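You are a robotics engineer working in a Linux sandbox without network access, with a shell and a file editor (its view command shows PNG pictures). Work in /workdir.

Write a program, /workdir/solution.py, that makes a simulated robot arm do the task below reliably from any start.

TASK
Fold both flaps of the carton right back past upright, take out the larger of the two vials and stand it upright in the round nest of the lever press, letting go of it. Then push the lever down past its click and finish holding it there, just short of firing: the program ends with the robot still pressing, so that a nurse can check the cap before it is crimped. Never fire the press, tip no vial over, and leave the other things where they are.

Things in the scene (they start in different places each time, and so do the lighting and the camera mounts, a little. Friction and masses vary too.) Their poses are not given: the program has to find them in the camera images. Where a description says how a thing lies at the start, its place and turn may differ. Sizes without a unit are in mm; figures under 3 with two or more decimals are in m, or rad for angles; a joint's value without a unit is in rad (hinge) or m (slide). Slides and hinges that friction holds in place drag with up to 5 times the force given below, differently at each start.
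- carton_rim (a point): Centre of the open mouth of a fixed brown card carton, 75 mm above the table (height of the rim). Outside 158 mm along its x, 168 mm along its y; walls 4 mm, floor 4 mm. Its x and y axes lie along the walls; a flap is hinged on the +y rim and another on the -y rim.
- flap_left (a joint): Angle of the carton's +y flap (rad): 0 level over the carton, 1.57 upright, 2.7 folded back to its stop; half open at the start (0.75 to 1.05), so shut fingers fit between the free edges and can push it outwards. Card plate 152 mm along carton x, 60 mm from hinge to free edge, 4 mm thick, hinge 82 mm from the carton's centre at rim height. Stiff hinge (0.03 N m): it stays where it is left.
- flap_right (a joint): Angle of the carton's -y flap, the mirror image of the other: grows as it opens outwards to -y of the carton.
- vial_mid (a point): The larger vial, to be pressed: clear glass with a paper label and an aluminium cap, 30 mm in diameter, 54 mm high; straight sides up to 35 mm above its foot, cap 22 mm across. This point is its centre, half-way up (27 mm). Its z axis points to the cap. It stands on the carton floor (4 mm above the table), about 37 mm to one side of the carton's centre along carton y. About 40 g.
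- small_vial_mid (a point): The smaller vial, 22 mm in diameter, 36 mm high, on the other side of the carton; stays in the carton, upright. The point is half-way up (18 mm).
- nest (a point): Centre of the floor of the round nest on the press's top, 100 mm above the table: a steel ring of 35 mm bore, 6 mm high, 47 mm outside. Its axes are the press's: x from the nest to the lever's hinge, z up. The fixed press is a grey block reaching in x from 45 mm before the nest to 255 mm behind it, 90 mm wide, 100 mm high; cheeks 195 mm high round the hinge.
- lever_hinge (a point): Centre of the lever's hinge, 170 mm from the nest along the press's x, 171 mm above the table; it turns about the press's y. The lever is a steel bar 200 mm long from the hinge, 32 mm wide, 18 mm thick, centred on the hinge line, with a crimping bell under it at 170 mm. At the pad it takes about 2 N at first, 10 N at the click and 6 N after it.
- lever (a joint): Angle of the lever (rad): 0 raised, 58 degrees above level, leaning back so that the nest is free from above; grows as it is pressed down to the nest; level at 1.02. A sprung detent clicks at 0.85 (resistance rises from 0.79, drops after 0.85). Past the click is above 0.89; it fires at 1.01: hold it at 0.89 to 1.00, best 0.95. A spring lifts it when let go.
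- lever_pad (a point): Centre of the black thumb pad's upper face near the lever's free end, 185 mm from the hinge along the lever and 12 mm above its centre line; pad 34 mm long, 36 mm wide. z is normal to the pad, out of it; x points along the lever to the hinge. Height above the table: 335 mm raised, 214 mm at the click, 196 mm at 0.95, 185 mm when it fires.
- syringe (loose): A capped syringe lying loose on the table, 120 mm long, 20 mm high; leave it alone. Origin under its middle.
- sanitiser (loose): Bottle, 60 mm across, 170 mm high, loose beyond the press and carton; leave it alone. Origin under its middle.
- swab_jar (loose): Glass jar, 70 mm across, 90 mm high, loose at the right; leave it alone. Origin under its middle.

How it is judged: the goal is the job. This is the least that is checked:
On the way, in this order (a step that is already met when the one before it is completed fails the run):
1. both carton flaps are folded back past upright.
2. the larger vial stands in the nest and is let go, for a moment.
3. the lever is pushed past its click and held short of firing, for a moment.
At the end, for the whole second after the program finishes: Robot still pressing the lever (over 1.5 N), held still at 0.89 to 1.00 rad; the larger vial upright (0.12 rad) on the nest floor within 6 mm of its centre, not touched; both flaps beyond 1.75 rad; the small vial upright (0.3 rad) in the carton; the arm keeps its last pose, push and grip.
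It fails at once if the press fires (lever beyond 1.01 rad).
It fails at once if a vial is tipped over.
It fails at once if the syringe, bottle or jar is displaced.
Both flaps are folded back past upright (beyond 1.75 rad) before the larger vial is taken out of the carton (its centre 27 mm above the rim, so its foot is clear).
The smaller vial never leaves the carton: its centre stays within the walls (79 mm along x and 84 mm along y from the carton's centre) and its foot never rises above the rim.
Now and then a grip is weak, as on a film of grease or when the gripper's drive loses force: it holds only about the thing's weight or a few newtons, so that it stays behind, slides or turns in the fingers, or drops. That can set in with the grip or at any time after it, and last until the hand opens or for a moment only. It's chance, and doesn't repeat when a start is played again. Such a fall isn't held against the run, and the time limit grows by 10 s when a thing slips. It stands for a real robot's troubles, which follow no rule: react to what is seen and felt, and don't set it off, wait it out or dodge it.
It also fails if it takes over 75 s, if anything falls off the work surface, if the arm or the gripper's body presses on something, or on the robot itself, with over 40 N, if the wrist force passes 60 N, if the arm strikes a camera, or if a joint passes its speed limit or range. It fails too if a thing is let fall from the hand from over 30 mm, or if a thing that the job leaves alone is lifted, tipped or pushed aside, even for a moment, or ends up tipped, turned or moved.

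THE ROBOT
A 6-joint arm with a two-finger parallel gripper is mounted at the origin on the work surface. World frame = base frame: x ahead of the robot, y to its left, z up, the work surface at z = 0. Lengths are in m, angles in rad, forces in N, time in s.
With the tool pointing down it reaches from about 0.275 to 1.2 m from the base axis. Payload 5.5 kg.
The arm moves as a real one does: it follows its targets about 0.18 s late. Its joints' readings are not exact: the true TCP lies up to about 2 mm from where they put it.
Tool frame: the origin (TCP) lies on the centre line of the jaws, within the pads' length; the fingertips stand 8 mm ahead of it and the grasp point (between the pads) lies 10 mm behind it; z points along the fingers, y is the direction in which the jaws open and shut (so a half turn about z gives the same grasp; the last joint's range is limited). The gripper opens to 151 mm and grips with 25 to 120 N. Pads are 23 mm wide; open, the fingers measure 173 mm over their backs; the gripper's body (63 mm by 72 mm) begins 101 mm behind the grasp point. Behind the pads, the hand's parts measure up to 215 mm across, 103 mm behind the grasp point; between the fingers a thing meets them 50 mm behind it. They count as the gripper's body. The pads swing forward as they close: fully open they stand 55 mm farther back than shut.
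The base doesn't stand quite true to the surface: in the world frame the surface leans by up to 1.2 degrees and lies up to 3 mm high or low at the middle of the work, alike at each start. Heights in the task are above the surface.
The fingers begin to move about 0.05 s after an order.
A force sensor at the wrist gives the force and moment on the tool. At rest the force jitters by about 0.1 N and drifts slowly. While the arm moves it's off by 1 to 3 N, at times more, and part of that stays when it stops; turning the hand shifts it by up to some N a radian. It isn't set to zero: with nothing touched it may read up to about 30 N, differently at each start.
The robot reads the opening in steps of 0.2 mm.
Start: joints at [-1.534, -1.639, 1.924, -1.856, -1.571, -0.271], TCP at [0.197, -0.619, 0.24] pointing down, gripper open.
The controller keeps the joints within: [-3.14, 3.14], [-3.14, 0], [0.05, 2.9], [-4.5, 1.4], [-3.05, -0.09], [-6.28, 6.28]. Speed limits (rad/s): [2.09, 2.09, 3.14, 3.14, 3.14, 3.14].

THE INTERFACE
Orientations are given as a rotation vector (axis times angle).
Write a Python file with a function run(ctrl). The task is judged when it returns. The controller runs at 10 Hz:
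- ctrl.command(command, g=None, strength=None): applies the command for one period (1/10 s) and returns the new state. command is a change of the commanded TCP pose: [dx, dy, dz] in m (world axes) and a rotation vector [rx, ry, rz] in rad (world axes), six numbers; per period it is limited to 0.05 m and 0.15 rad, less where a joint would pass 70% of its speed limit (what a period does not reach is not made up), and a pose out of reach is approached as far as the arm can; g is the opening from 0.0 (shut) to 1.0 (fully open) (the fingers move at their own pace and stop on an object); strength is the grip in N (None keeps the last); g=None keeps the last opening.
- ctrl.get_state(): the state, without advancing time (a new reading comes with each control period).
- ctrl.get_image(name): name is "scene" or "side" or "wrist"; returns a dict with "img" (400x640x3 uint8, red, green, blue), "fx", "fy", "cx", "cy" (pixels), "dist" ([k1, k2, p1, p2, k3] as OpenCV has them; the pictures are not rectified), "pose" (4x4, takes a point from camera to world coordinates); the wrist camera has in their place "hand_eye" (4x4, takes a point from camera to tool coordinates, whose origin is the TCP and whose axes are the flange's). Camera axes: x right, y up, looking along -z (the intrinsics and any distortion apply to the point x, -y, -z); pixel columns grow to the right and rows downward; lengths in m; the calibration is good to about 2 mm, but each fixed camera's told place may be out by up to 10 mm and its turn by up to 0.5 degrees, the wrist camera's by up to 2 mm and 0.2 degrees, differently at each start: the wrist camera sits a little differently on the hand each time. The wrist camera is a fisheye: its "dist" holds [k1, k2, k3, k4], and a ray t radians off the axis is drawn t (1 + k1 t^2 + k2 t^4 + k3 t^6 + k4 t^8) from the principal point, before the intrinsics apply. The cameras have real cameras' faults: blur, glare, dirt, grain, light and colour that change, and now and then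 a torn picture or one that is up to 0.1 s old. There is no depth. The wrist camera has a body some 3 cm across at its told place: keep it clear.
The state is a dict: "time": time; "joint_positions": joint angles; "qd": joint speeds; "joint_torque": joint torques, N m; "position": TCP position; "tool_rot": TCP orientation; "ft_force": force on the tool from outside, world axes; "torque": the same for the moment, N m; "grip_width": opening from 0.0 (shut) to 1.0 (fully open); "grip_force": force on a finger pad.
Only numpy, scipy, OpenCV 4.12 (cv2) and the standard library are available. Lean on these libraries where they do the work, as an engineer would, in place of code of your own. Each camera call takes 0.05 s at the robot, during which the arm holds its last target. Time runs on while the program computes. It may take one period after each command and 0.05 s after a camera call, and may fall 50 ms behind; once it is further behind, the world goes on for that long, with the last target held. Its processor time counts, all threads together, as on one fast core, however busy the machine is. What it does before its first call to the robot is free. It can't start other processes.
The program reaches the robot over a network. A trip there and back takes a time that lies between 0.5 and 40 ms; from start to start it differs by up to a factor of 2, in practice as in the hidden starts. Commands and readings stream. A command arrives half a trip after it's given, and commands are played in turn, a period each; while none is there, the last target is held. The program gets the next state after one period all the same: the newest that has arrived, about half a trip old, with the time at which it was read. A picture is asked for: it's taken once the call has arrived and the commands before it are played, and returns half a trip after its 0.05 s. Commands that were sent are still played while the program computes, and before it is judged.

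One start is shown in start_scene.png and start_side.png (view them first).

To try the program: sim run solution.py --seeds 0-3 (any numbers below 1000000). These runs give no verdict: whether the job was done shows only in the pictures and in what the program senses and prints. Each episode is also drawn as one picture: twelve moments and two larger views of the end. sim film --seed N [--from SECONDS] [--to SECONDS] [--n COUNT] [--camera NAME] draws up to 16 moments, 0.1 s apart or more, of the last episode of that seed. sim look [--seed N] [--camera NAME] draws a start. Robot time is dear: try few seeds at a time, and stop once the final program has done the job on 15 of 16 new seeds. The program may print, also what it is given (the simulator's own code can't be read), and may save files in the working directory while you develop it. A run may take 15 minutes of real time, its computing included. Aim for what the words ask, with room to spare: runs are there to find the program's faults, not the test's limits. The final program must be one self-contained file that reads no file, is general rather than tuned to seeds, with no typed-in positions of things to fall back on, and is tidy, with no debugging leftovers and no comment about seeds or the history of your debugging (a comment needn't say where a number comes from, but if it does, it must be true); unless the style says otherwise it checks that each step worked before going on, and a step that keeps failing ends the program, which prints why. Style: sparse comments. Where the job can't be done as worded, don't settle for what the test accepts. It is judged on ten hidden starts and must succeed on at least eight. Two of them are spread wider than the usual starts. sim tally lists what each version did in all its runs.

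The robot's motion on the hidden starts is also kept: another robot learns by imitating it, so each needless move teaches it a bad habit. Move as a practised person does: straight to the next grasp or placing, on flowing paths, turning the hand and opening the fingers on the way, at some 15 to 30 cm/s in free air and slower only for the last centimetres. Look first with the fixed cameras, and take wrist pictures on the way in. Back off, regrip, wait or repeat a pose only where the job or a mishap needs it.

View /workdir/start_scene.png

View /workdir/start_side.png

```bash
cd /workdir; ls -la; sim --help; sim run --help; sim look --help; sim film --help; nproc; python3 -c "import matplotlib; print('mpl')"
```

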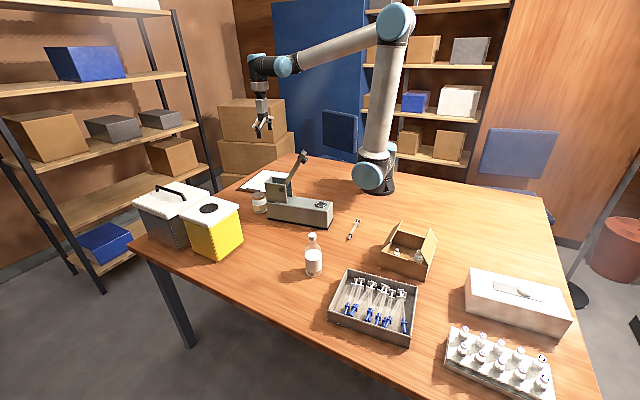

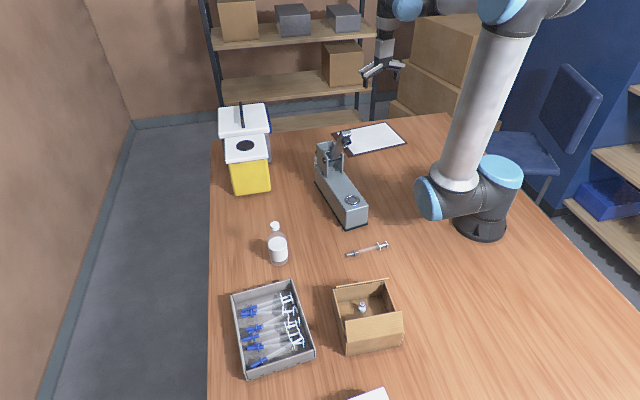

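```text
total 748
drwxr-xr-x  3 agent agent   4096 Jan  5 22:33 .
drwxr-xr-x 23 root  root    4096 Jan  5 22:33 ..
drwxr-xr-x  2 agent agent   4096 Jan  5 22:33 pics
-rw-r--r--  1 agent agent 370994 Jan  1  1970 start_scene.png
-rw-r--r--  1 agent agent 378581 Jan  1  1970 start_side.png
usage: sim [-h] {run,look,film,tally} ...

positional arguments:
  {run,look,film,tally}

options:
  -h, --help            show this help message and exit
usage: sim run [-h] [--seeds SEEDS] [--film] program

positional arguments:
  program

options:
  -h, --help     show this help message and exit
  --seeds SEEDS
  --film
usage: sim look [-h] [--seed SEED] [--camera CAMERA]

options:
  -h, --help       show this help message and exit
  --seed SEED
  --camera CAMERA
usage: sim film [-h] [--seed SEED] [--from START] [--to STOP] [--n N]
                [--camera CAMERA]

options:
  -h, --help       show this help message and exit
  --seed SEED
  --from START
  --to STOP
  --n N
  --camera CAMERA
4
Traceback (most recent call last):
  File "<string>", line 1, in <module>
    import matplotlib; print('mpl')
    ^^^^^^^^^^^^^^^^^
ModuleNotFoundError: No module named 'matplotlib'
```

```bash
cd /workdir; mkdir -p data; cat > cap.py <<'E'
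import pickle, time, os, numpy as np
def run(ctrl):
    d={'state':ctrl.get_state()}
    for n in ('scene','side','wrist'):
        d[n]=ctrl.get_image(n)
    d['scene2']=ctrl.get_image('scene');d['side2']=ctrl.get_image('side')
    name='data/c_%d.pkl'%(time.time()*1000%1e9)
    pickle.dump(d,open(name,'wb'))
    print(name)
    np.set_printoptions(precision=4,suppress=True)
    print(d['state'])
    for n in ('scene','side','wrist'):
        print(n,{k:v for k,v in d[n].items() if k!='img'})
E
time sim run cap.py --seeds 0-1; ls data pics; python3 -c "import cv2,scipy;print(cv2.__version__,scipy.__version__)"
```

```text
seed 0: ran (1.6 s)
  peaks (forces smoothed over 0.04 s; joint_speed as a share of its limit): {'wrist_N': 0.05, 'joint_speed': 0.0}
  printed:
    data/c_188428627.pkl
    {'time': 0.0, 'joint_positions': array([-1.534 , -1.6387,  1.9242, -1.8563, -1.5708, -0.2711]), 'qd': array([ 0.0011, -0.0007, -0.003 , -0.0009, -0.0022, -0.0001]), 'joint_torque': array([ -0.3487, -39.9819, -47.2509,  -4.5393,  -0.0212,   0.0016]), 'position': array([ 0.1969, -0.6194,  0.24  ]), 'tool_rot': array([-2.5357,  1.8546,  0.    ]), 'ft_force': array([  7.5662,  14.6858, -24.6079]), 'torque': array([ 0.4968, -0.022 ,  0.1404]), 'grip_force': 0.0, 'grip_width': 0.9998938992042441}
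    scene {'fx': 273.99999999999994, 'fy': 273.99999999999994, 'cx': 319.5, 'cy': 199.5, 'dist': array([-0.0076,  0.0103,  0.    ,  0.    ,  0.    ]), 'pose': array([[-0.4994, -0.4596,  0.7344,  1.3595],
           [ 0.8663, -0.2763,  0.4162,  0.3877],
           [ 0.0116,  0.8441,  0.5361,  0.7676],
           [ 0.    ,  0.    ,  0.    ,  1.    ]])}
    side {'fx': 366.18, 'fy': 366.23, 'cx': 321.49, 'cy': 195.12, 'dist': array([-0.033 ,  0.0374,  0.0003, -0.0001, -0.013 ]), 'pose': array([[-0.984 , -0.1053,  0.1438,  0.7595],
           [ 0.1776, -0.6457,  0.7427,  0.7792],
           [ 0.0147,  0.7563,  0.654 ,  0.9448],
           [ 0.    ,  0.    ,  0.    ,  1.    ]])}
    wrist {'fx': 213.91, 'fy': 214.27, 'cx': 338.01, 'cy': 203.65, 'dist': array([-0.0184, -0.0068,  0.0014, -0.0001]), 'hand_eye': array([[-0.0007,  0.9474,  0.3199,  0.0862],
           [ 1.    ,  0.0007,  0.0003, -0.0008],
           [ 0.0001,  0.3199, -0.9474, -0.2151],
           [ 0.    ,  0.    ,  0.    ,  1.    ]])}
seed 1: ran (1.6 s)
  peaks (forces smoothed over 0.04 s; joint_speed as a share of its limit): {'wrist_N': 0.05, 'joint_speed': 0.0}
  printed:
    data/c_188428723.pkl
    {'time': 0.0, 'joint_positions': array([-1.534 , -1.6387,  1.9242, -1.8563, -1.5708, -0.271 ]), 'qd': array([-0.0005,  0.0004, -0.0026, -0.    ,  0.0024,  0.002 ]), 'joint_torque': array([ -0.3479, -39.9871, -47.2489,  -4.5387,  -0.0168,   0.0037]), 'position': array([ 0.1969, -0.6195,  0.24  ]), 'tool_rot': array([ 2.5357, -1.8547,  0.    ]), 'ft_force': array([  2.2266, -13.898 ,  -6.3427]), 'torque': array([ 0.0413, -0.0063,  0.0385]), 'grip_force': 0.0, 'grip_width': 0.9998938992042441}
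    scene {'fx': 273.99999999999994, 'fy': 273.99999999999994, 'cx': 319.5, 'cy': 199.5, 'dist': array([-0.0076,  0.0103,  0.    ,  0.    ,  0.    ]), 'pose': array([[-0.4745, -0.4554,  0.7533,  1.3642],
           [ 0.8802, -0.2546,  0.4005,  0.3676],
           [ 0.0094,  0.8531,  0.5217,  0.7254],
           [ 0.    ,  0.    ,  0.    ,  1.    ]])}
    side {'fx': 366.18, 'fy': 366.23, 'cx': 321.49, 'cy': 195.12, 'dist': array([-0.033 ,  0.0374,  0.0003, -0.0001, -0.013 ]), 'pose': array([[-0.9773, -0.1538,  0.1459,  0.7591],
           [ 0.2111, -0.6403,  0.7385,  0.793 ],
           [-0.0202,  0.7526,  0.6582,  0.9597],
           [ 0.    ,  0.    ,  0.    ,  1.    ]])}
    wrist {'fx': 213.91, 'fy': 214.27, 'cx': 338.01, 'cy': 203.65, 'dist': array([-0.0184, -0.0068,  0.0014, -0.0001]), 'hand_eye': array([[-0.0007,  0.9474,  0.3199,  0.0862],
           [ 1.    ,  0.0007,  0.0003, -0.0008],
           [ 0.0001,  0.3199, -0.9474, -0.2151],
           [ 0.    ,  0.    ,  0.    ,  1.    ]])}
2 run
data:
c_188428627.pkl
c_188428723.pkl

pics:
4.12.0 1.16.1

real	0m3.191s
user	0m0.014s
sys	0m0.010s
```

```bash
cd /workdir; rm data/*; sed -i '/print(d\[/d;/for n in (.scene.,.side.,.wrist.):$/{x;s/^/x/;/xx/{x;d};x};/print(n,/d' cap.py; cat cap.py; sim run cap.py --seeds 0-39 > cap.log; python3 - <<'E'
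import re,os
t=open('cap.log').read()
for s,f in re.findall(r'seed (\d+):.*?(data/c_\d+.pkl)',t,re.S):
    try: os.rename(f,'data/s%s.pkl'%s)
    except Exception as e: print(s,e)
E
ls data pics; sim tally
```

```text
import pickle, time, os, numpy as np
def run(ctrl):
    d={'state':ctrl.get_state()}
    for n in ('scene','side','wrist'):
        d[n]=ctrl.get_image(n)
    d['scene2']=ctrl.get_image('scene');d['side2']=ctrl.get_image('side')
    name='data/c_%d.pkl'%(time.time()*1000%1e9)
    pickle.dump(d,open(name,'wb'))
    print(name)
    np.set_printoptions(precision=4,suppress=True)
data:
s0.pkl
s1.pkl
s10.pkl
s11.pkl
s12.pkl
s13.pkl
s14.pkl
s15.pkl
s16.pkl
s17.pkl
s18.pkl
s19.pkl
s2.pkl
s20.pkl
s21.pkl
s22.pkl
s23.pkl
s24.pkl
s25.pkl
s26.pkl
s27.pkl
s28.pkl
s29.pkl
s3.pkl
s30.pkl
s31.pkl
s32.pkl
s33.pkl
s34.pkl
s35.pkl
s36.pkl
s37.pkl
s38.pkl
s39.pkl
s4.pkl
s5.pkl
s6.pkl
s7.pkl
s8.pkl
s9.pkl

pics:
version 1, cap.py: 2 runs, on seeds 0-1; peak wrist force 0 N, highest fall 0 mm, largest shift of a thing to be left alone 0 mm
version 2, cap.py: 40 runs, on seeds 0-39; peak wrist force 0 N, highest fall 0 mm, largest shift of a thing to be left alone 0 mm
The program as it stands hasn't run.
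```

```bash
cd /workdir; cat > mont.py <<'E'
import pickle,cv2,numpy as np
def L(s): return pickle.load(open(f'data/s{s}.pkl','rb'))
def grid(ims,n):
    while len(ims)%n: ims.append(ims[0]*0)
    return np.vstack([np.hstack(ims[i:i+n]) for i in range(0,len(ims),n)])
if __name__=='__main__':
    cv2.imwrite('a.png',grid([L(s)['side']['img'][60:400,160:560,::-1] for s in range(20)],5))
    cv2.imwrite('b.png',grid([L(s)['scene']['img'][100:380,140:540,::-1] for s in range(20)],5))
    d=L(0)
    cv2.imwrite('c.png',np.vstack([cv2.resize(d['side']['img'][110:370,220:480,::-1],None,fx=4,fy=4,interpolation=cv2.INTER_CUBIC),cv2.resize(d['scene']['img'][140:290,220:480,::-1],None,fx=4,fy=4,interpolation=cv2.INTER_CUBIC)]))
    cv2.imwrite('d.png',d['wrist']['img'][...,::-1])
E
python3 mont.py
```

View /workdir/a.png

View /workdir/b.png

View /workdir/c.png

View /workdir/d.png

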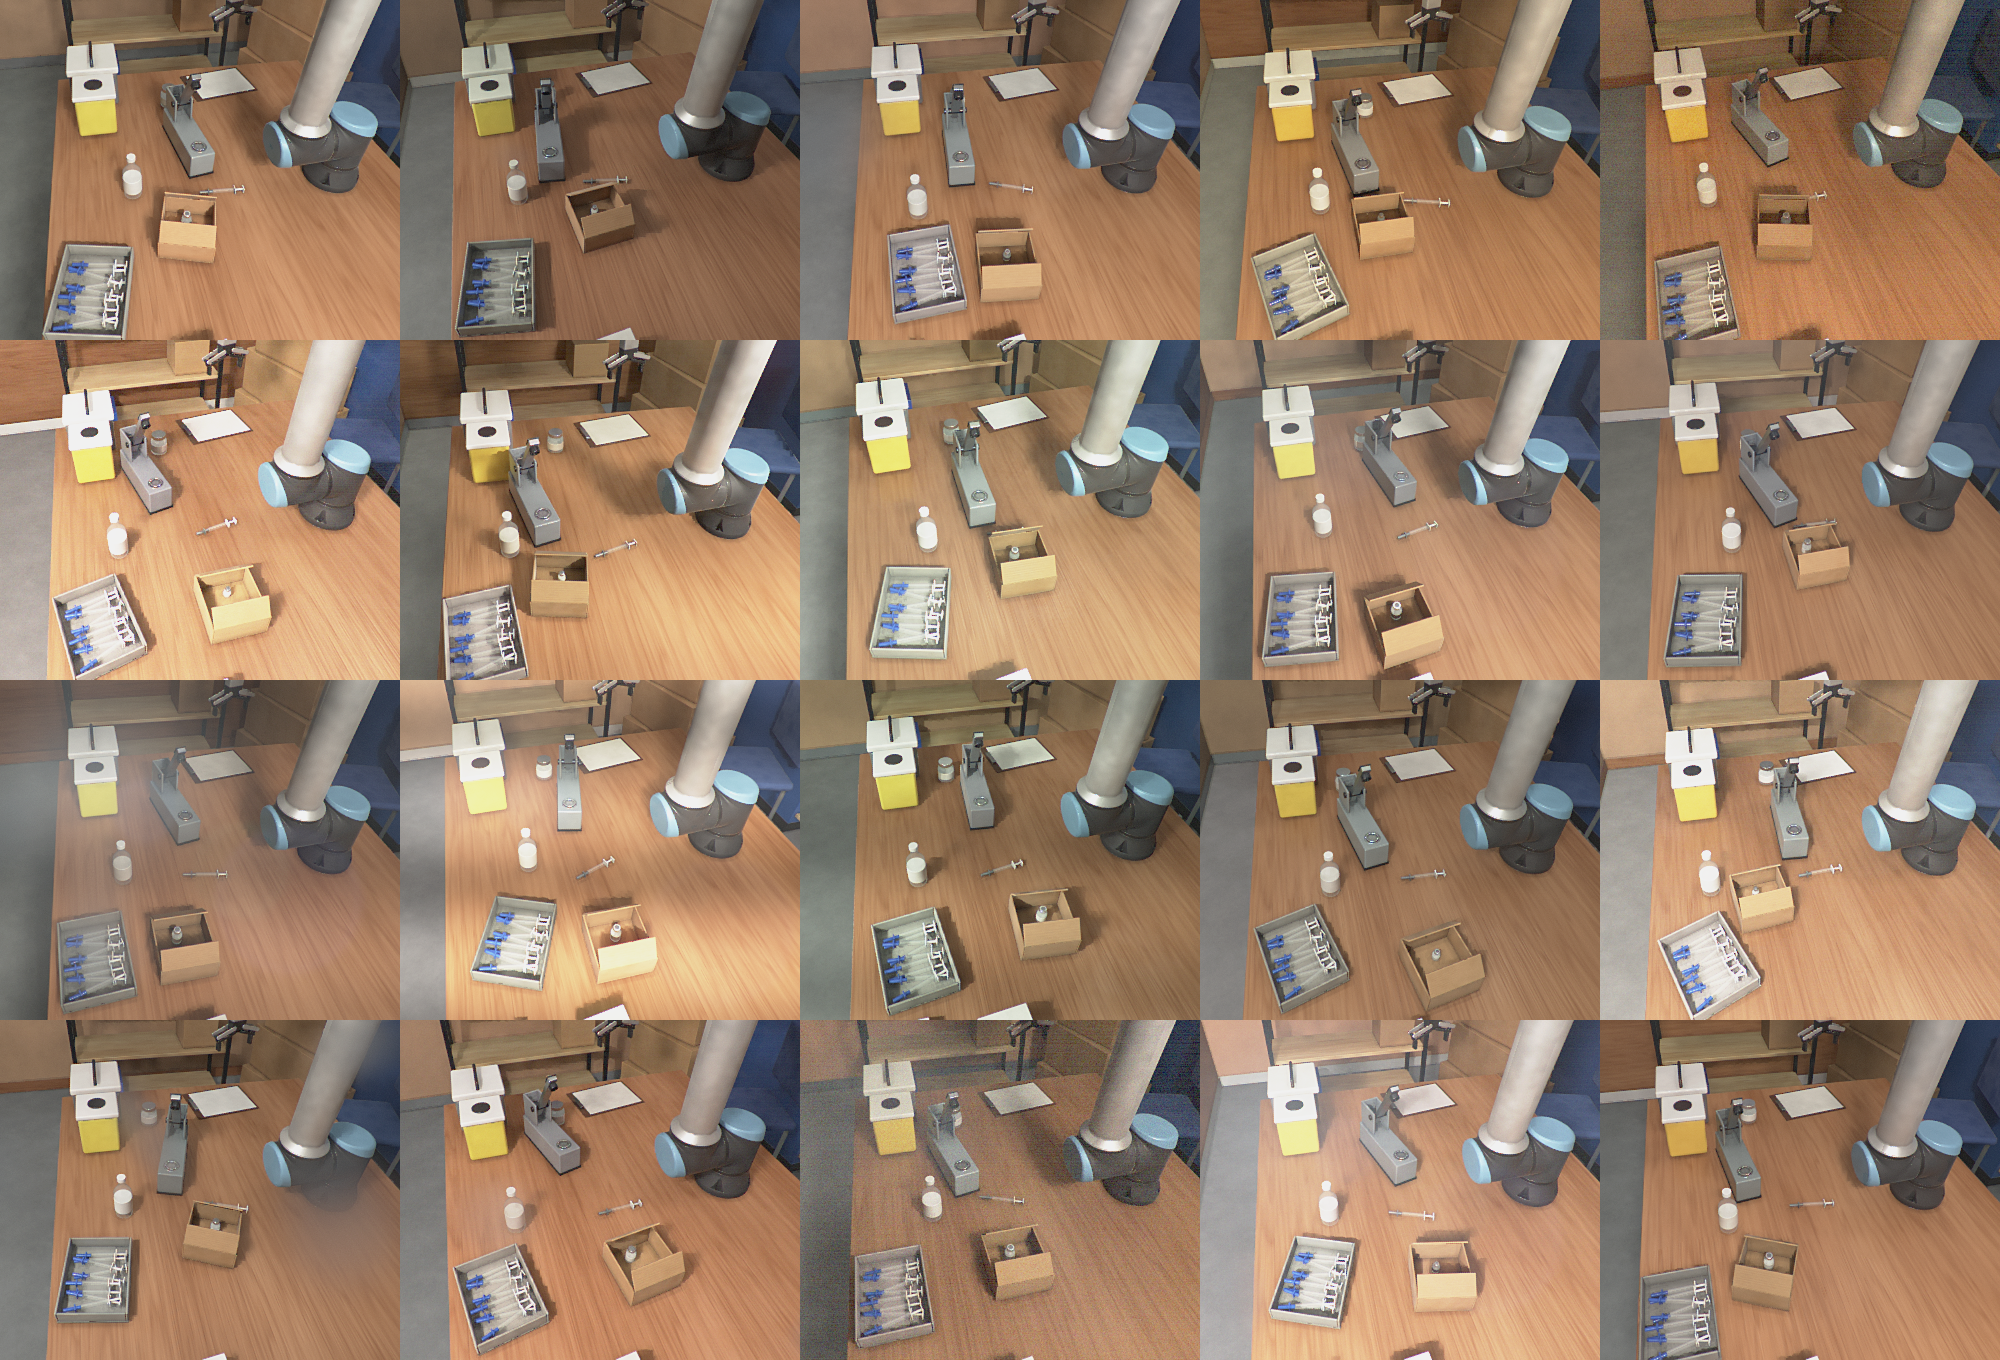

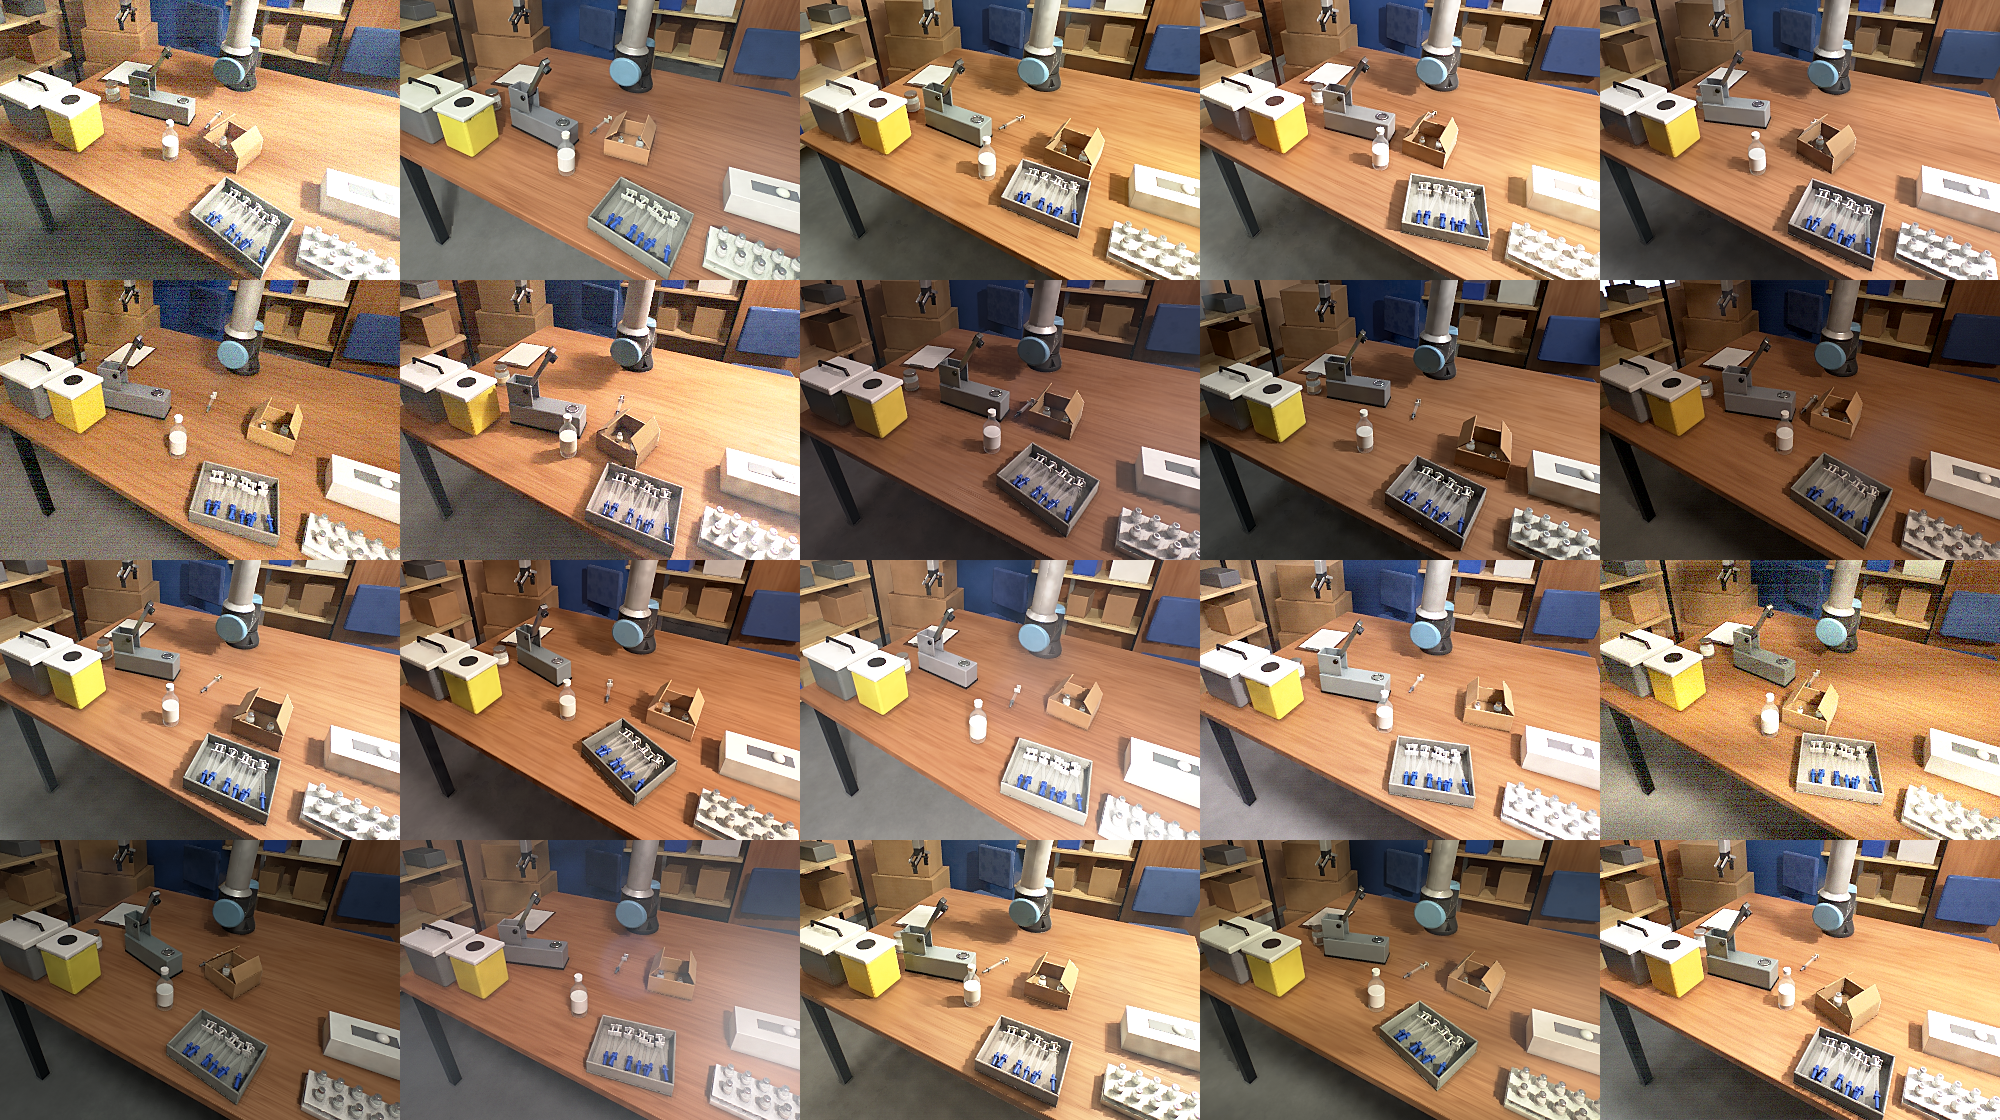

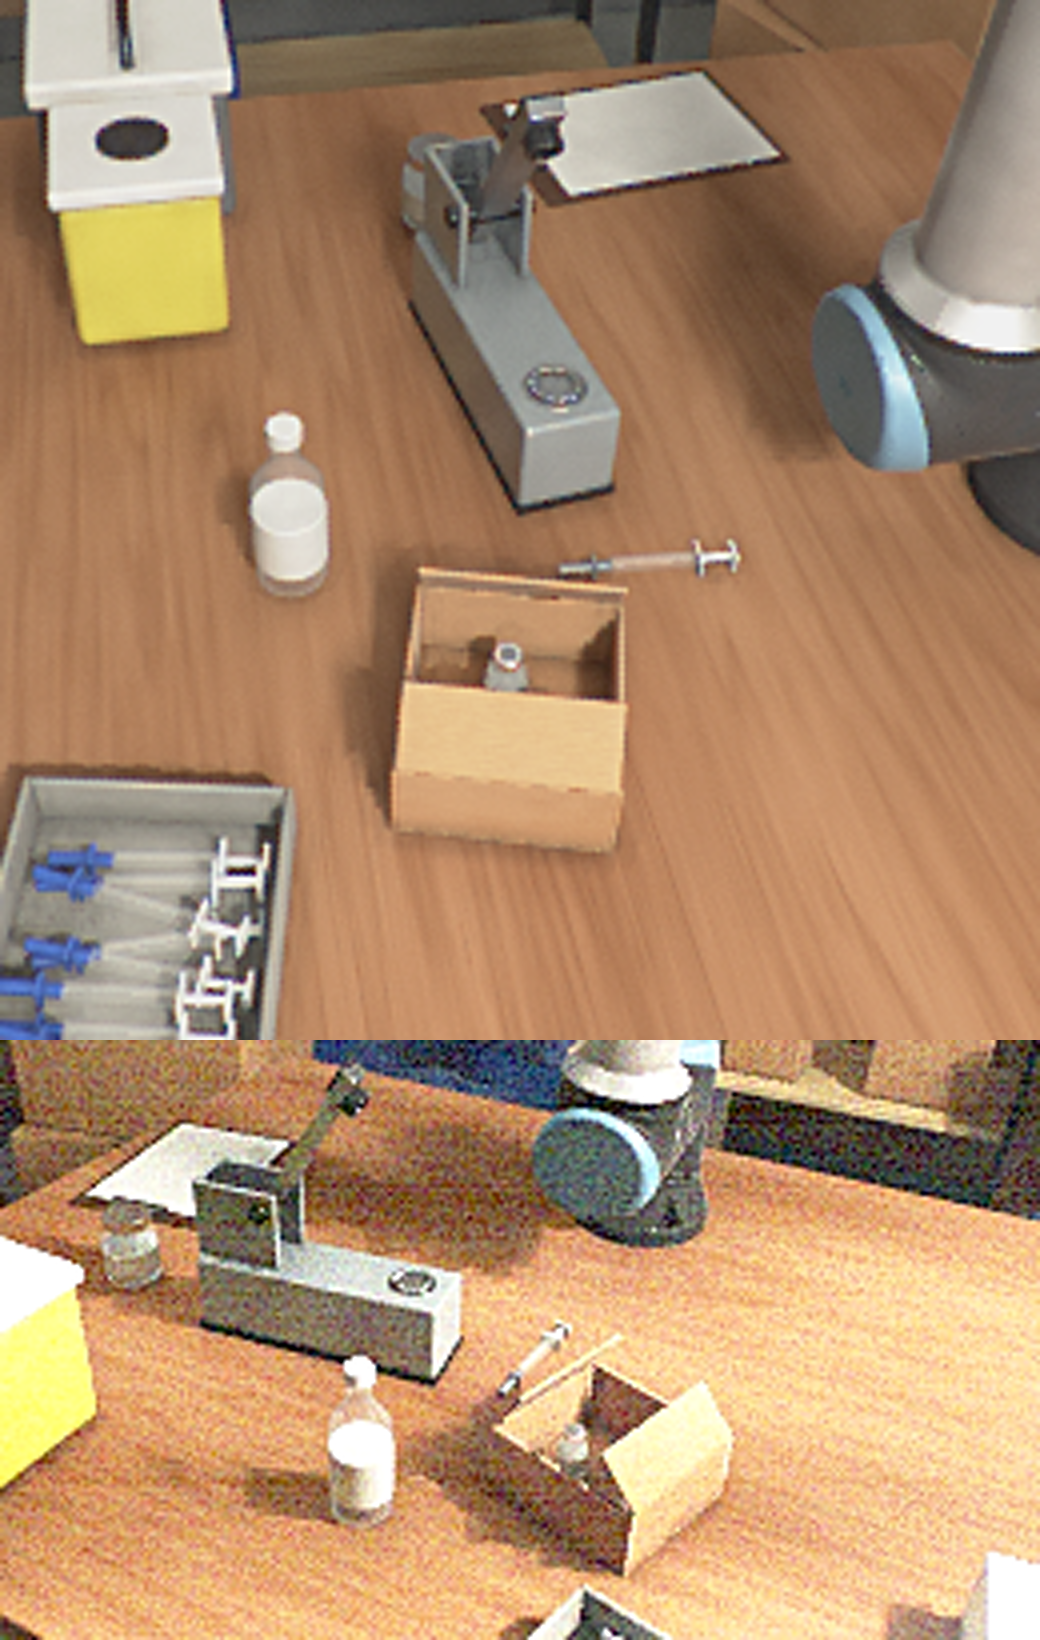

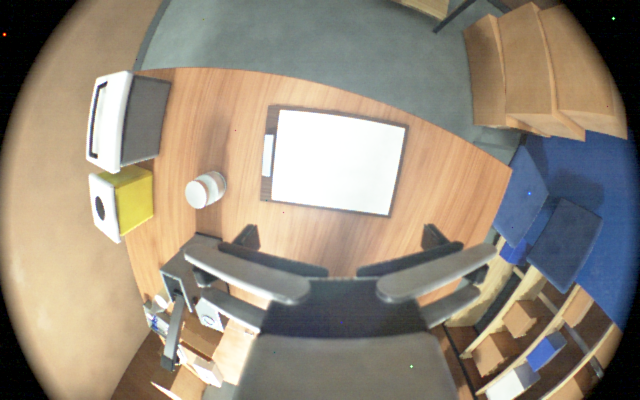

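```bash
cd /workdir; cat > vis.py <<'E'
import cv2
import numpy as np
from scipy import ndimage
from scipy.spatial.transform import Rotation

cv2.setNumThreads(1)

def rot_z(a):
    c, s = np.cos(a), np.sin(a)
    return np.array([[c, -s, 0], [s, c, 0], [0, 0, 1.0]])

class View:
    def __init__(self, shot, pose, fisheye=False):
        self.img = shot["img"]
        self.focal = np.array([shot["fx"], shot["fy"]])
        self.centre = np.array([shot["cx"], shot["cy"]])
        self.dist = np.asarray(shot["dist"])
        self.pose = np.array(pose)
        self.eye = self.pose[:3, 3]
        self.fisheye = fisheye
        self.log = np.log(cv2.GaussianBlur(self.img.astype(np.float32), (0, 0), 0.7) + 15)

    def project(self, points):
        p = (np.asarray(points) - self.eye) @ self.pose[:3, :3]
        x, y, z = p[..., 0], -p[..., 1], -p[..., 2]
        if self.fisheye:
            r = np.hypot(x, y) + 1e-12
            t = np.arctan2(r, z)
            s = t * np.polyval([*self.dist[::-1], 1], t * t) / r
            u, v = x * s, y * s
        else:
            k1, k2, p1, p2, k3 = self.dist
            x, y = x / z, y / z
            r2 = np.minimum(x * x + y * y, 2.0)
            s = np.polyval([k3, k2, k1, 1], r2)
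            u = x * s + 2 * p1 * x * y + p2 * (r2 + 2 * x * x)
            v = y * s + 2 * p2 * x * y + p1 * (r2 + 2 * y * y)
        return np.stack([u, v], -1) * self.focal + self.centre

    def sample(self, image, pixels):
        return cv2.remap(image, pixels.astype(np.float32), None, cv2.INTER_LINEAR, borderMode=cv2.BORDER_REPLICATE)

def plane(xs, ys, z):
    x, y = np.meshgrid(xs, ys, indexing="ij")
    return np.stack([x, y, np.full_like(x, z)], -1)

def rectangle(x0, x1, y0, y1, z, foot=False):
    c = [(x0, y0), (x1, y0), (x1, y1), (x0, y1)]
    return [(c[i], c[(i + 1) % 4], z, foot) for i in range(4)]

CARTON_OUTLINE = (rectangle(-.078, .078, -.083, .083, .075) + rectangle(-.079, .079, -.084, .084, 0, True)
                  + [((-.076, y), (.076, y), .122, False) for y in (-.045, .045)])
PRESS_OUTLINE = ([((-.045, y), (.15, y), .1, False) for y in (-.045, .045)] + [((-.045, -.045), (-.045, .045), .1, False)]
                 + rectangle(-.045, .255, -.045, .045, 0.003, True)
                 + [((.15, y), (.25, y), .195, False) for y in (-.04, .04)]
                 + [((x, -.007), (x, .007), .1, False) for x in (-.023,-.018,.018, .023)]
                 + [((-.007, y), (.007, y), .1, False) for y in (-.023,-.018,.018, .023)])

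def outline_scores(view, outline, xs, ys, yaws):
    step = xs[1] - xs[0]
    gx, gy = (cv2.Sobel(view.log, cv2.CV_32F, *d, scale=1 / 8) for d in ((1, 0), (0, 1)))
    tensor = cv2.GaussianBlur(np.dstack([(a * b).sum(2) for a, b in ((gx, gx), (gx, gy), (gy, gy))]), (0, 0), 0.8)
    floor = 4 * np.median(tensor[::4, ::4, 0] + tensor[::4, ::4, 2])
    fields = {}
    for z in {e[2] for e in outline}:
        px = view.project(plane(xs, ys, z)).astype(np.float32)
        a, b, c = cv2.split(view.sample(tensor, px))
        du, dv = np.gradient(px, axis=(0, 1))
        form = lambda p, q: a * p[..., 0] * q[..., 0] + b * (p[..., 0] * q[..., 1] + p[..., 1] * q[..., 0]) + c * p[..., 1] * q[..., 1]
        xx, xy, yy = form(du, du), form(du, dv), form(dv, dv)
        total = xx + yy + 1e-12
        fields[z] = (a + c) / (a + c + floor), (yy - xx) / total, -2 * xy / total
    pad = int(.28 / step)
    scores = np.zeros((len(yaws), len(xs), len(ys)), np.float32)
    cache = {}
    for score, yaw in zip(scores, yaws):
        turn, count = rot_z(yaw)[:2, :2], 0
        for a, b, z, foot in outline:
            a, b = turn @ a, turn @ b
            d = b - a
            if foot and np.dot([d[1], -d[0]], view.eye[:2] - [xs.mean(), ys.mean()]) < 0:
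                continue
            angle = round(np.degrees(np.arctan2(d[1], d[0]))) % 180
            if (z, angle) not in cache:
                strength, c2, s2 = fields[z]
                t = np.float32(np.radians(2 * angle))
                m = np.maximum(c2 * np.cos(t) + s2 * np.sin(t), 0)
                m = strength * m * m * m
                m -= cv2.blur(m, (13, 13)) * .7
                cache[z, angle] = np.pad(m, pad)
            for p in np.linspace(a, b, max(2, int(np.hypot(*d) / .012))):
                i, j = np.rint(p / step).astype(int) + pad
                score += cache[z, angle][i:i + len(xs), j:j + len(ys)]
                count += 1
        score /= count
    return scores

def search_outline(views, outline, turns):
    xs, ys = np.arange(.25, 1.05, .005), np.arange(-.65, .6, .005)
    yaws = np.radians(np.arange(-turns / 2, turns / 2, 5))
    scores = [outline_scores(v, outline, xs, ys, yaws) for v in views]
    kernel = np.ones((5, 5), np.uint8)
    joint = sum(np.array([cv2.dilate(s, kernel) for s in score]) for score in scores) / len(views)
    k, i, j = np.unravel_index(joint.argmax(), joint.shape)
    spots = []
    for score in scores:
        near = score[k, i - 2:i + 3, j - 2:j + 3]
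        a, b = np.unravel_index(near.argmax(), near.shape)
        spots.append((xs[i - 2 + a], ys[j - 2 + b]))
    best=joint[k,i,j]
    joint[max(k-3,0):k+4,i-8:i+9,j-8:j+9]=0
    k2,i2,j2=np.unravel_index(joint.argmax(), joint.shape)
    return np.array([*np.mean(spots, 0), 0, yaws[k]]), best, joint.max(), np.array([xs[i2],ys[j2],yaws[k2]])
E
cat > t1.py <<'E'
from vis import *; from mont import *; import time
np.set_printoptions(precision=3,suppress=True,linewidth=200)
ims=[]
for s in range(40):
    d=L(s); t=time.process_time()
    vs=[View(d[n],d[n]['pose']) for n in('side','scene')]
    im=vs[0].img[...,::-1].copy(); o=[]
    for O,tr in((CARTON_OUTLINE,180),(PRESS_OUTLINE,360)):
        p,b,b2,p2=search_outline(vs,O,tr); o+=[p[[0,1,3]],'%.2f %.2f'%(b,b2),p2]
        for a,b,z,f in O:
            if f: continue
            q=vs[0].project(np.array([[*a,z],[*b,z]])@rot_z(p[3]).T+p[:3]).round().astype(int)
            cv2.line(im,tuple(q[0]),tuple(q[1]),(0,255,0),1)
    print(s,*o,'%.2f'%(time.process_time()-t)); ims.append(im[110:400,230:480])
cv2.imwrite('a.png',grid(ims,8))
E
OPENBLAS_NUM_THREADS=1 python3 t1.py
```

View /workdir/a.png

```text
0 [ 0.553  0.165 -0.262] 0.29 0.25 [0.845 0.345 1.396] [ 0.453 -0.107 -1.396] 0.31 0.25 [ 0.915 -0.59   1.571] 0.68
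1 [0.533 0.155 0.087] 0.41 0.29 [ 0.525  0.145 -1.484] [ 0.635 -0.095 -1.658] 0.36 0.32 [ 0.615 -0.3    1.484] 0.66
2 [ 0.553  0.305 -0.087] 0.43 0.30 [ 0.785  0.31  -1.571] [ 0.623 -0.067 -1.658] 0.36 0.34 [ 0.6   -0.27   1.484] 0.63
3 [0.568 0.138 0.   ] 0.41 0.28 [ 0.555  0.135 -1.571] [ 0.585 -0.072 -1.396] 0.32 0.28 [ 0.575 -0.035 -1.396] 0.60
4 [ 0.555  0.155 -0.262] 0.25 0.24 [ 0.845  0.335 -1.571] [ 0.503 -0.18  -1.309] 0.30 0.25 [ 0.92  -0.6    1.571] 0.67
5 [0.468 0.29  0.   ] 0.28 0.20 [0.85  0.295 0.262] [ 0.598 -0.182 -1.396] 0.23 0.20 [ 0.585 -0.14  -1.396] 0.59
6 [ 0.635  0.188 -0.262] 0.28 0.23 [ 0.865  0.32  -1.484] [ 0.65  -0.04  -1.396] 0.30 0.24 [ 0.93  -0.605  1.571] 0.61
7 [0.463 0.2   0.   ] 0.37 0.32 [0.8   0.3   1.309] [ 0.523 -0.04  -1.571] 0.33 0.27 [ 0.925 -0.585  1.571] 0.58
8 [0.585 0.343 0.087] 0.37 0.31 [0.865 0.285 1.484] [ 0.435 -0.155 -1.396] 0.34 0.29 [ 0.44  -0.2   -1.396] 0.65
9 [0.478 0.155 0.087] 0.33 0.29 [0.825 0.33  1.396] [ 0.543 -0.052 -1.309] 0.32 0.28 [ 0.92  -0.565  1.571] 0.60
10 [0.605 0.295 0.   ] 0.38 0.29 [ 0.87   0.325 -1.484] [ 0.495 -0.165 -1.396] 0.33 0.27 [ 0.92  -0.59   1.571] 0.64
11 [0.503 0.315 0.   ] 0.43 0.29 [ 0.49   0.31  -1.571] [ 0.513 -0.217 -1.833] 0.35 0.34 [ 0.455 -0.42   1.309] 0.66
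12 [ 0.435  0.283 -0.087] 0.38 0.29 [ 0.805  0.335 -1.396] [ 0.52  -0.205 -1.658] 0.33 0.27 [ 0.5   -0.41   1.484] 0.66
13 [0.458 0.36  0.175] 0.33 0.25 [0.815 0.295 0.262] [ 0.555 -0.08  -1.396] 0.33 0.27 [ 0.915 -0.595  1.571] 0.64
14 [0.633 0.095 0.087] 0.29 0.21 [0.81  0.29  0.349] [ 0.483 -0.117 -1.658] 0.27 0.21 [ 0.46  -0.335  1.484] 0.68
15 [ 0.48   0.143 -0.436] 0.35 0.28 [0.855 0.25  1.484] [ 0.563 -0.11  -1.833] 0.37 0.34 [ 0.51  -0.315  1.309] 0.65
16 [0.448 0.27  0.087] 0.32 0.27 [ 0.85   0.285 -1.396] [ 0.55  -0.23  -1.309] 0.30 0.27 [ 0.675 -0.6    1.484] 0.67
17 [0.513 0.228 0.   ] 0.31 0.26 [ 0.88   0.275 -1.571] [ 0.595 -0.132 -1.396] 0.28 0.23 [ 0.59  -0.095 -1.396] 0.65
18 [ 0.46   0.303 -0.175] 0.36 0.27 [0.82  0.27  1.222] [ 0.458 -0.13  -1.309] 0.32 0.27 [ 0.925 -0.58   1.571] 0.67
19 [ 0.618  0.24  -0.436] 0.35 0.29 [ 0.87   0.345 -1.571] [ 0.615 -0.107 -1.396] 0.34 0.30 [ 0.935 -0.6    1.571] 0.64
20 [0.45  0.278 0.087] 0.40 0.30 [ 0.825  0.245 -1.396] [ 0.533 -0.187 -1.833] 0.36 0.34 [ 0.475 -0.39   1.309] 0.64
21 [ 0.588  0.18  -0.436] 0.25 0.22 [0.855 0.29  1.309] [ 0.575 -0.097 -1.396] 0.29 0.26 [ 0.835 -0.4   -1.484] 0.64
22 [0.535 0.245 0.   ] 0.37 0.28 [ 0.62  -0.11   1.396] [ 0.605 -0.05  -1.745] 0.40 0.36 [ 0.57  -0.255  1.396] 0.69
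23 [ 0.605  0.22  -0.175] 0.39 0.29 [0.855 0.32  1.309] [ 0.438 -0.012 -1.658] 0.28 0.26 [ 0.92  -0.59   1.571] 0.63
24 [0.448 0.295 0.087] 0.41 0.30 [0.86  0.3   1.309] [ 0.483 -0.142 -1.396] 0.33 0.27 [ 0.495 -0.19  -1.396] 0.66
25 [ 0.525  0.09  -0.087] 0.35 0.28 [ 0.86   0.28  -1.571] [ 0.598 -0.14  -1.833] 0.39 0.36 [ 0.54  -0.34   1.309] 0.66
26 [0.473 0.24  0.175] 0.35 0.28 [0.855 0.285 1.309] [ 0.488 -0.155 -1.745] 0.36 0.28 [ 0.925 -0.585  1.571] 0.64
27 [ 0.505  0.23  -0.175] 0.31 0.30 [0.86  0.31  1.484] [ 0.63  -0.105 -1.658] 0.35 0.32 [ 0.615 -0.305  1.484] 0.63
28 [ 0.6    0.173 -0.262] 0.42 0.31 [0.595 0.165 1.309] [ 0.608 -0.067 -1.309] 0.32 0.27 [ 0.625 -0.12  -1.309] 0.68
29 [0.403 0.293 0.   ] 0.43 0.32 [ 0.4    0.29  -1.571] [ 0.593 -0.13  -1.484] 0.33 0.28 [ 0.6   -0.185 -1.484] 0.63
30 [0.44  0.338 0.175] 0.35 0.27 [0.805 0.295 1.484] [ 0.635  0.018 -1.571] 0.36 0.28 [ 0.62  -0.2    1.484] 0.64
31 [ 0.588  0.12  -0.087] 0.40 0.30 [0.85  0.275 1.484] [ 0.55  -0.217 -1.571] 0.37 0.32 [ 0.545 -0.42   1.484] 0.66
32 [0.46  0.293 0.175] 0.39 0.27 [ 0.825  0.32  -1.396] [ 0.595 -0.007 -1.658] 0.37 0.31 [ 0.58  -0.225  1.484] 0.67
33 [ 0.573  0.295 -0.087] 0.36 0.31 [ 0.825  0.295 -1.484] [ 0.61  -0.12  -1.833] 0.37 0.29 [ 0.61  -0.08  -1.833] 0.66
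34 [0.795 0.323 1.396] 0.24 0.23 [0.485 0.355 0.087] [ 0.575  0.015 -1.396] 0.27 0.23 [ 0.925 -0.59   1.571] 0.69
35 [0.433 0.118 0.   ] 0.33 0.29 [ 0.815  0.29  -1.484] [ 0.585 -0.155 -1.833] 0.40 0.37 [ 0.535 -0.36   1.309] 0.65
36 [ 0.475  0.198 -0.087] 0.42 0.29 [0.465 0.2   1.484] [ 0.45  -0.15  -1.745] 0.33 0.28 [ 0.915 -0.595  1.571] 0.68
37 [0.62 0.25 0.  ] 0.42 0.30 [0.665 0.245 0.   ] [ 0.5   -0.235 -1.484] 0.30 0.27 [ 0.925 -0.595  1.571] 0.64
38 [0.64  0.215 0.   ] 0.42 0.31 [0.68 0.21 0.  ] [ 0.505 -0.01  -1.658] 0.33 0.27 [ 0.49  -0.15   1.571] 0.67
39 [ 0.538  0.29  -0.087] 0.39 0.25 [0.53  0.29  1.484] [ 0.655 -0.092 -1.745] 0.37 0.33 [ 0.62  -0.29   1.396] 0.62
```

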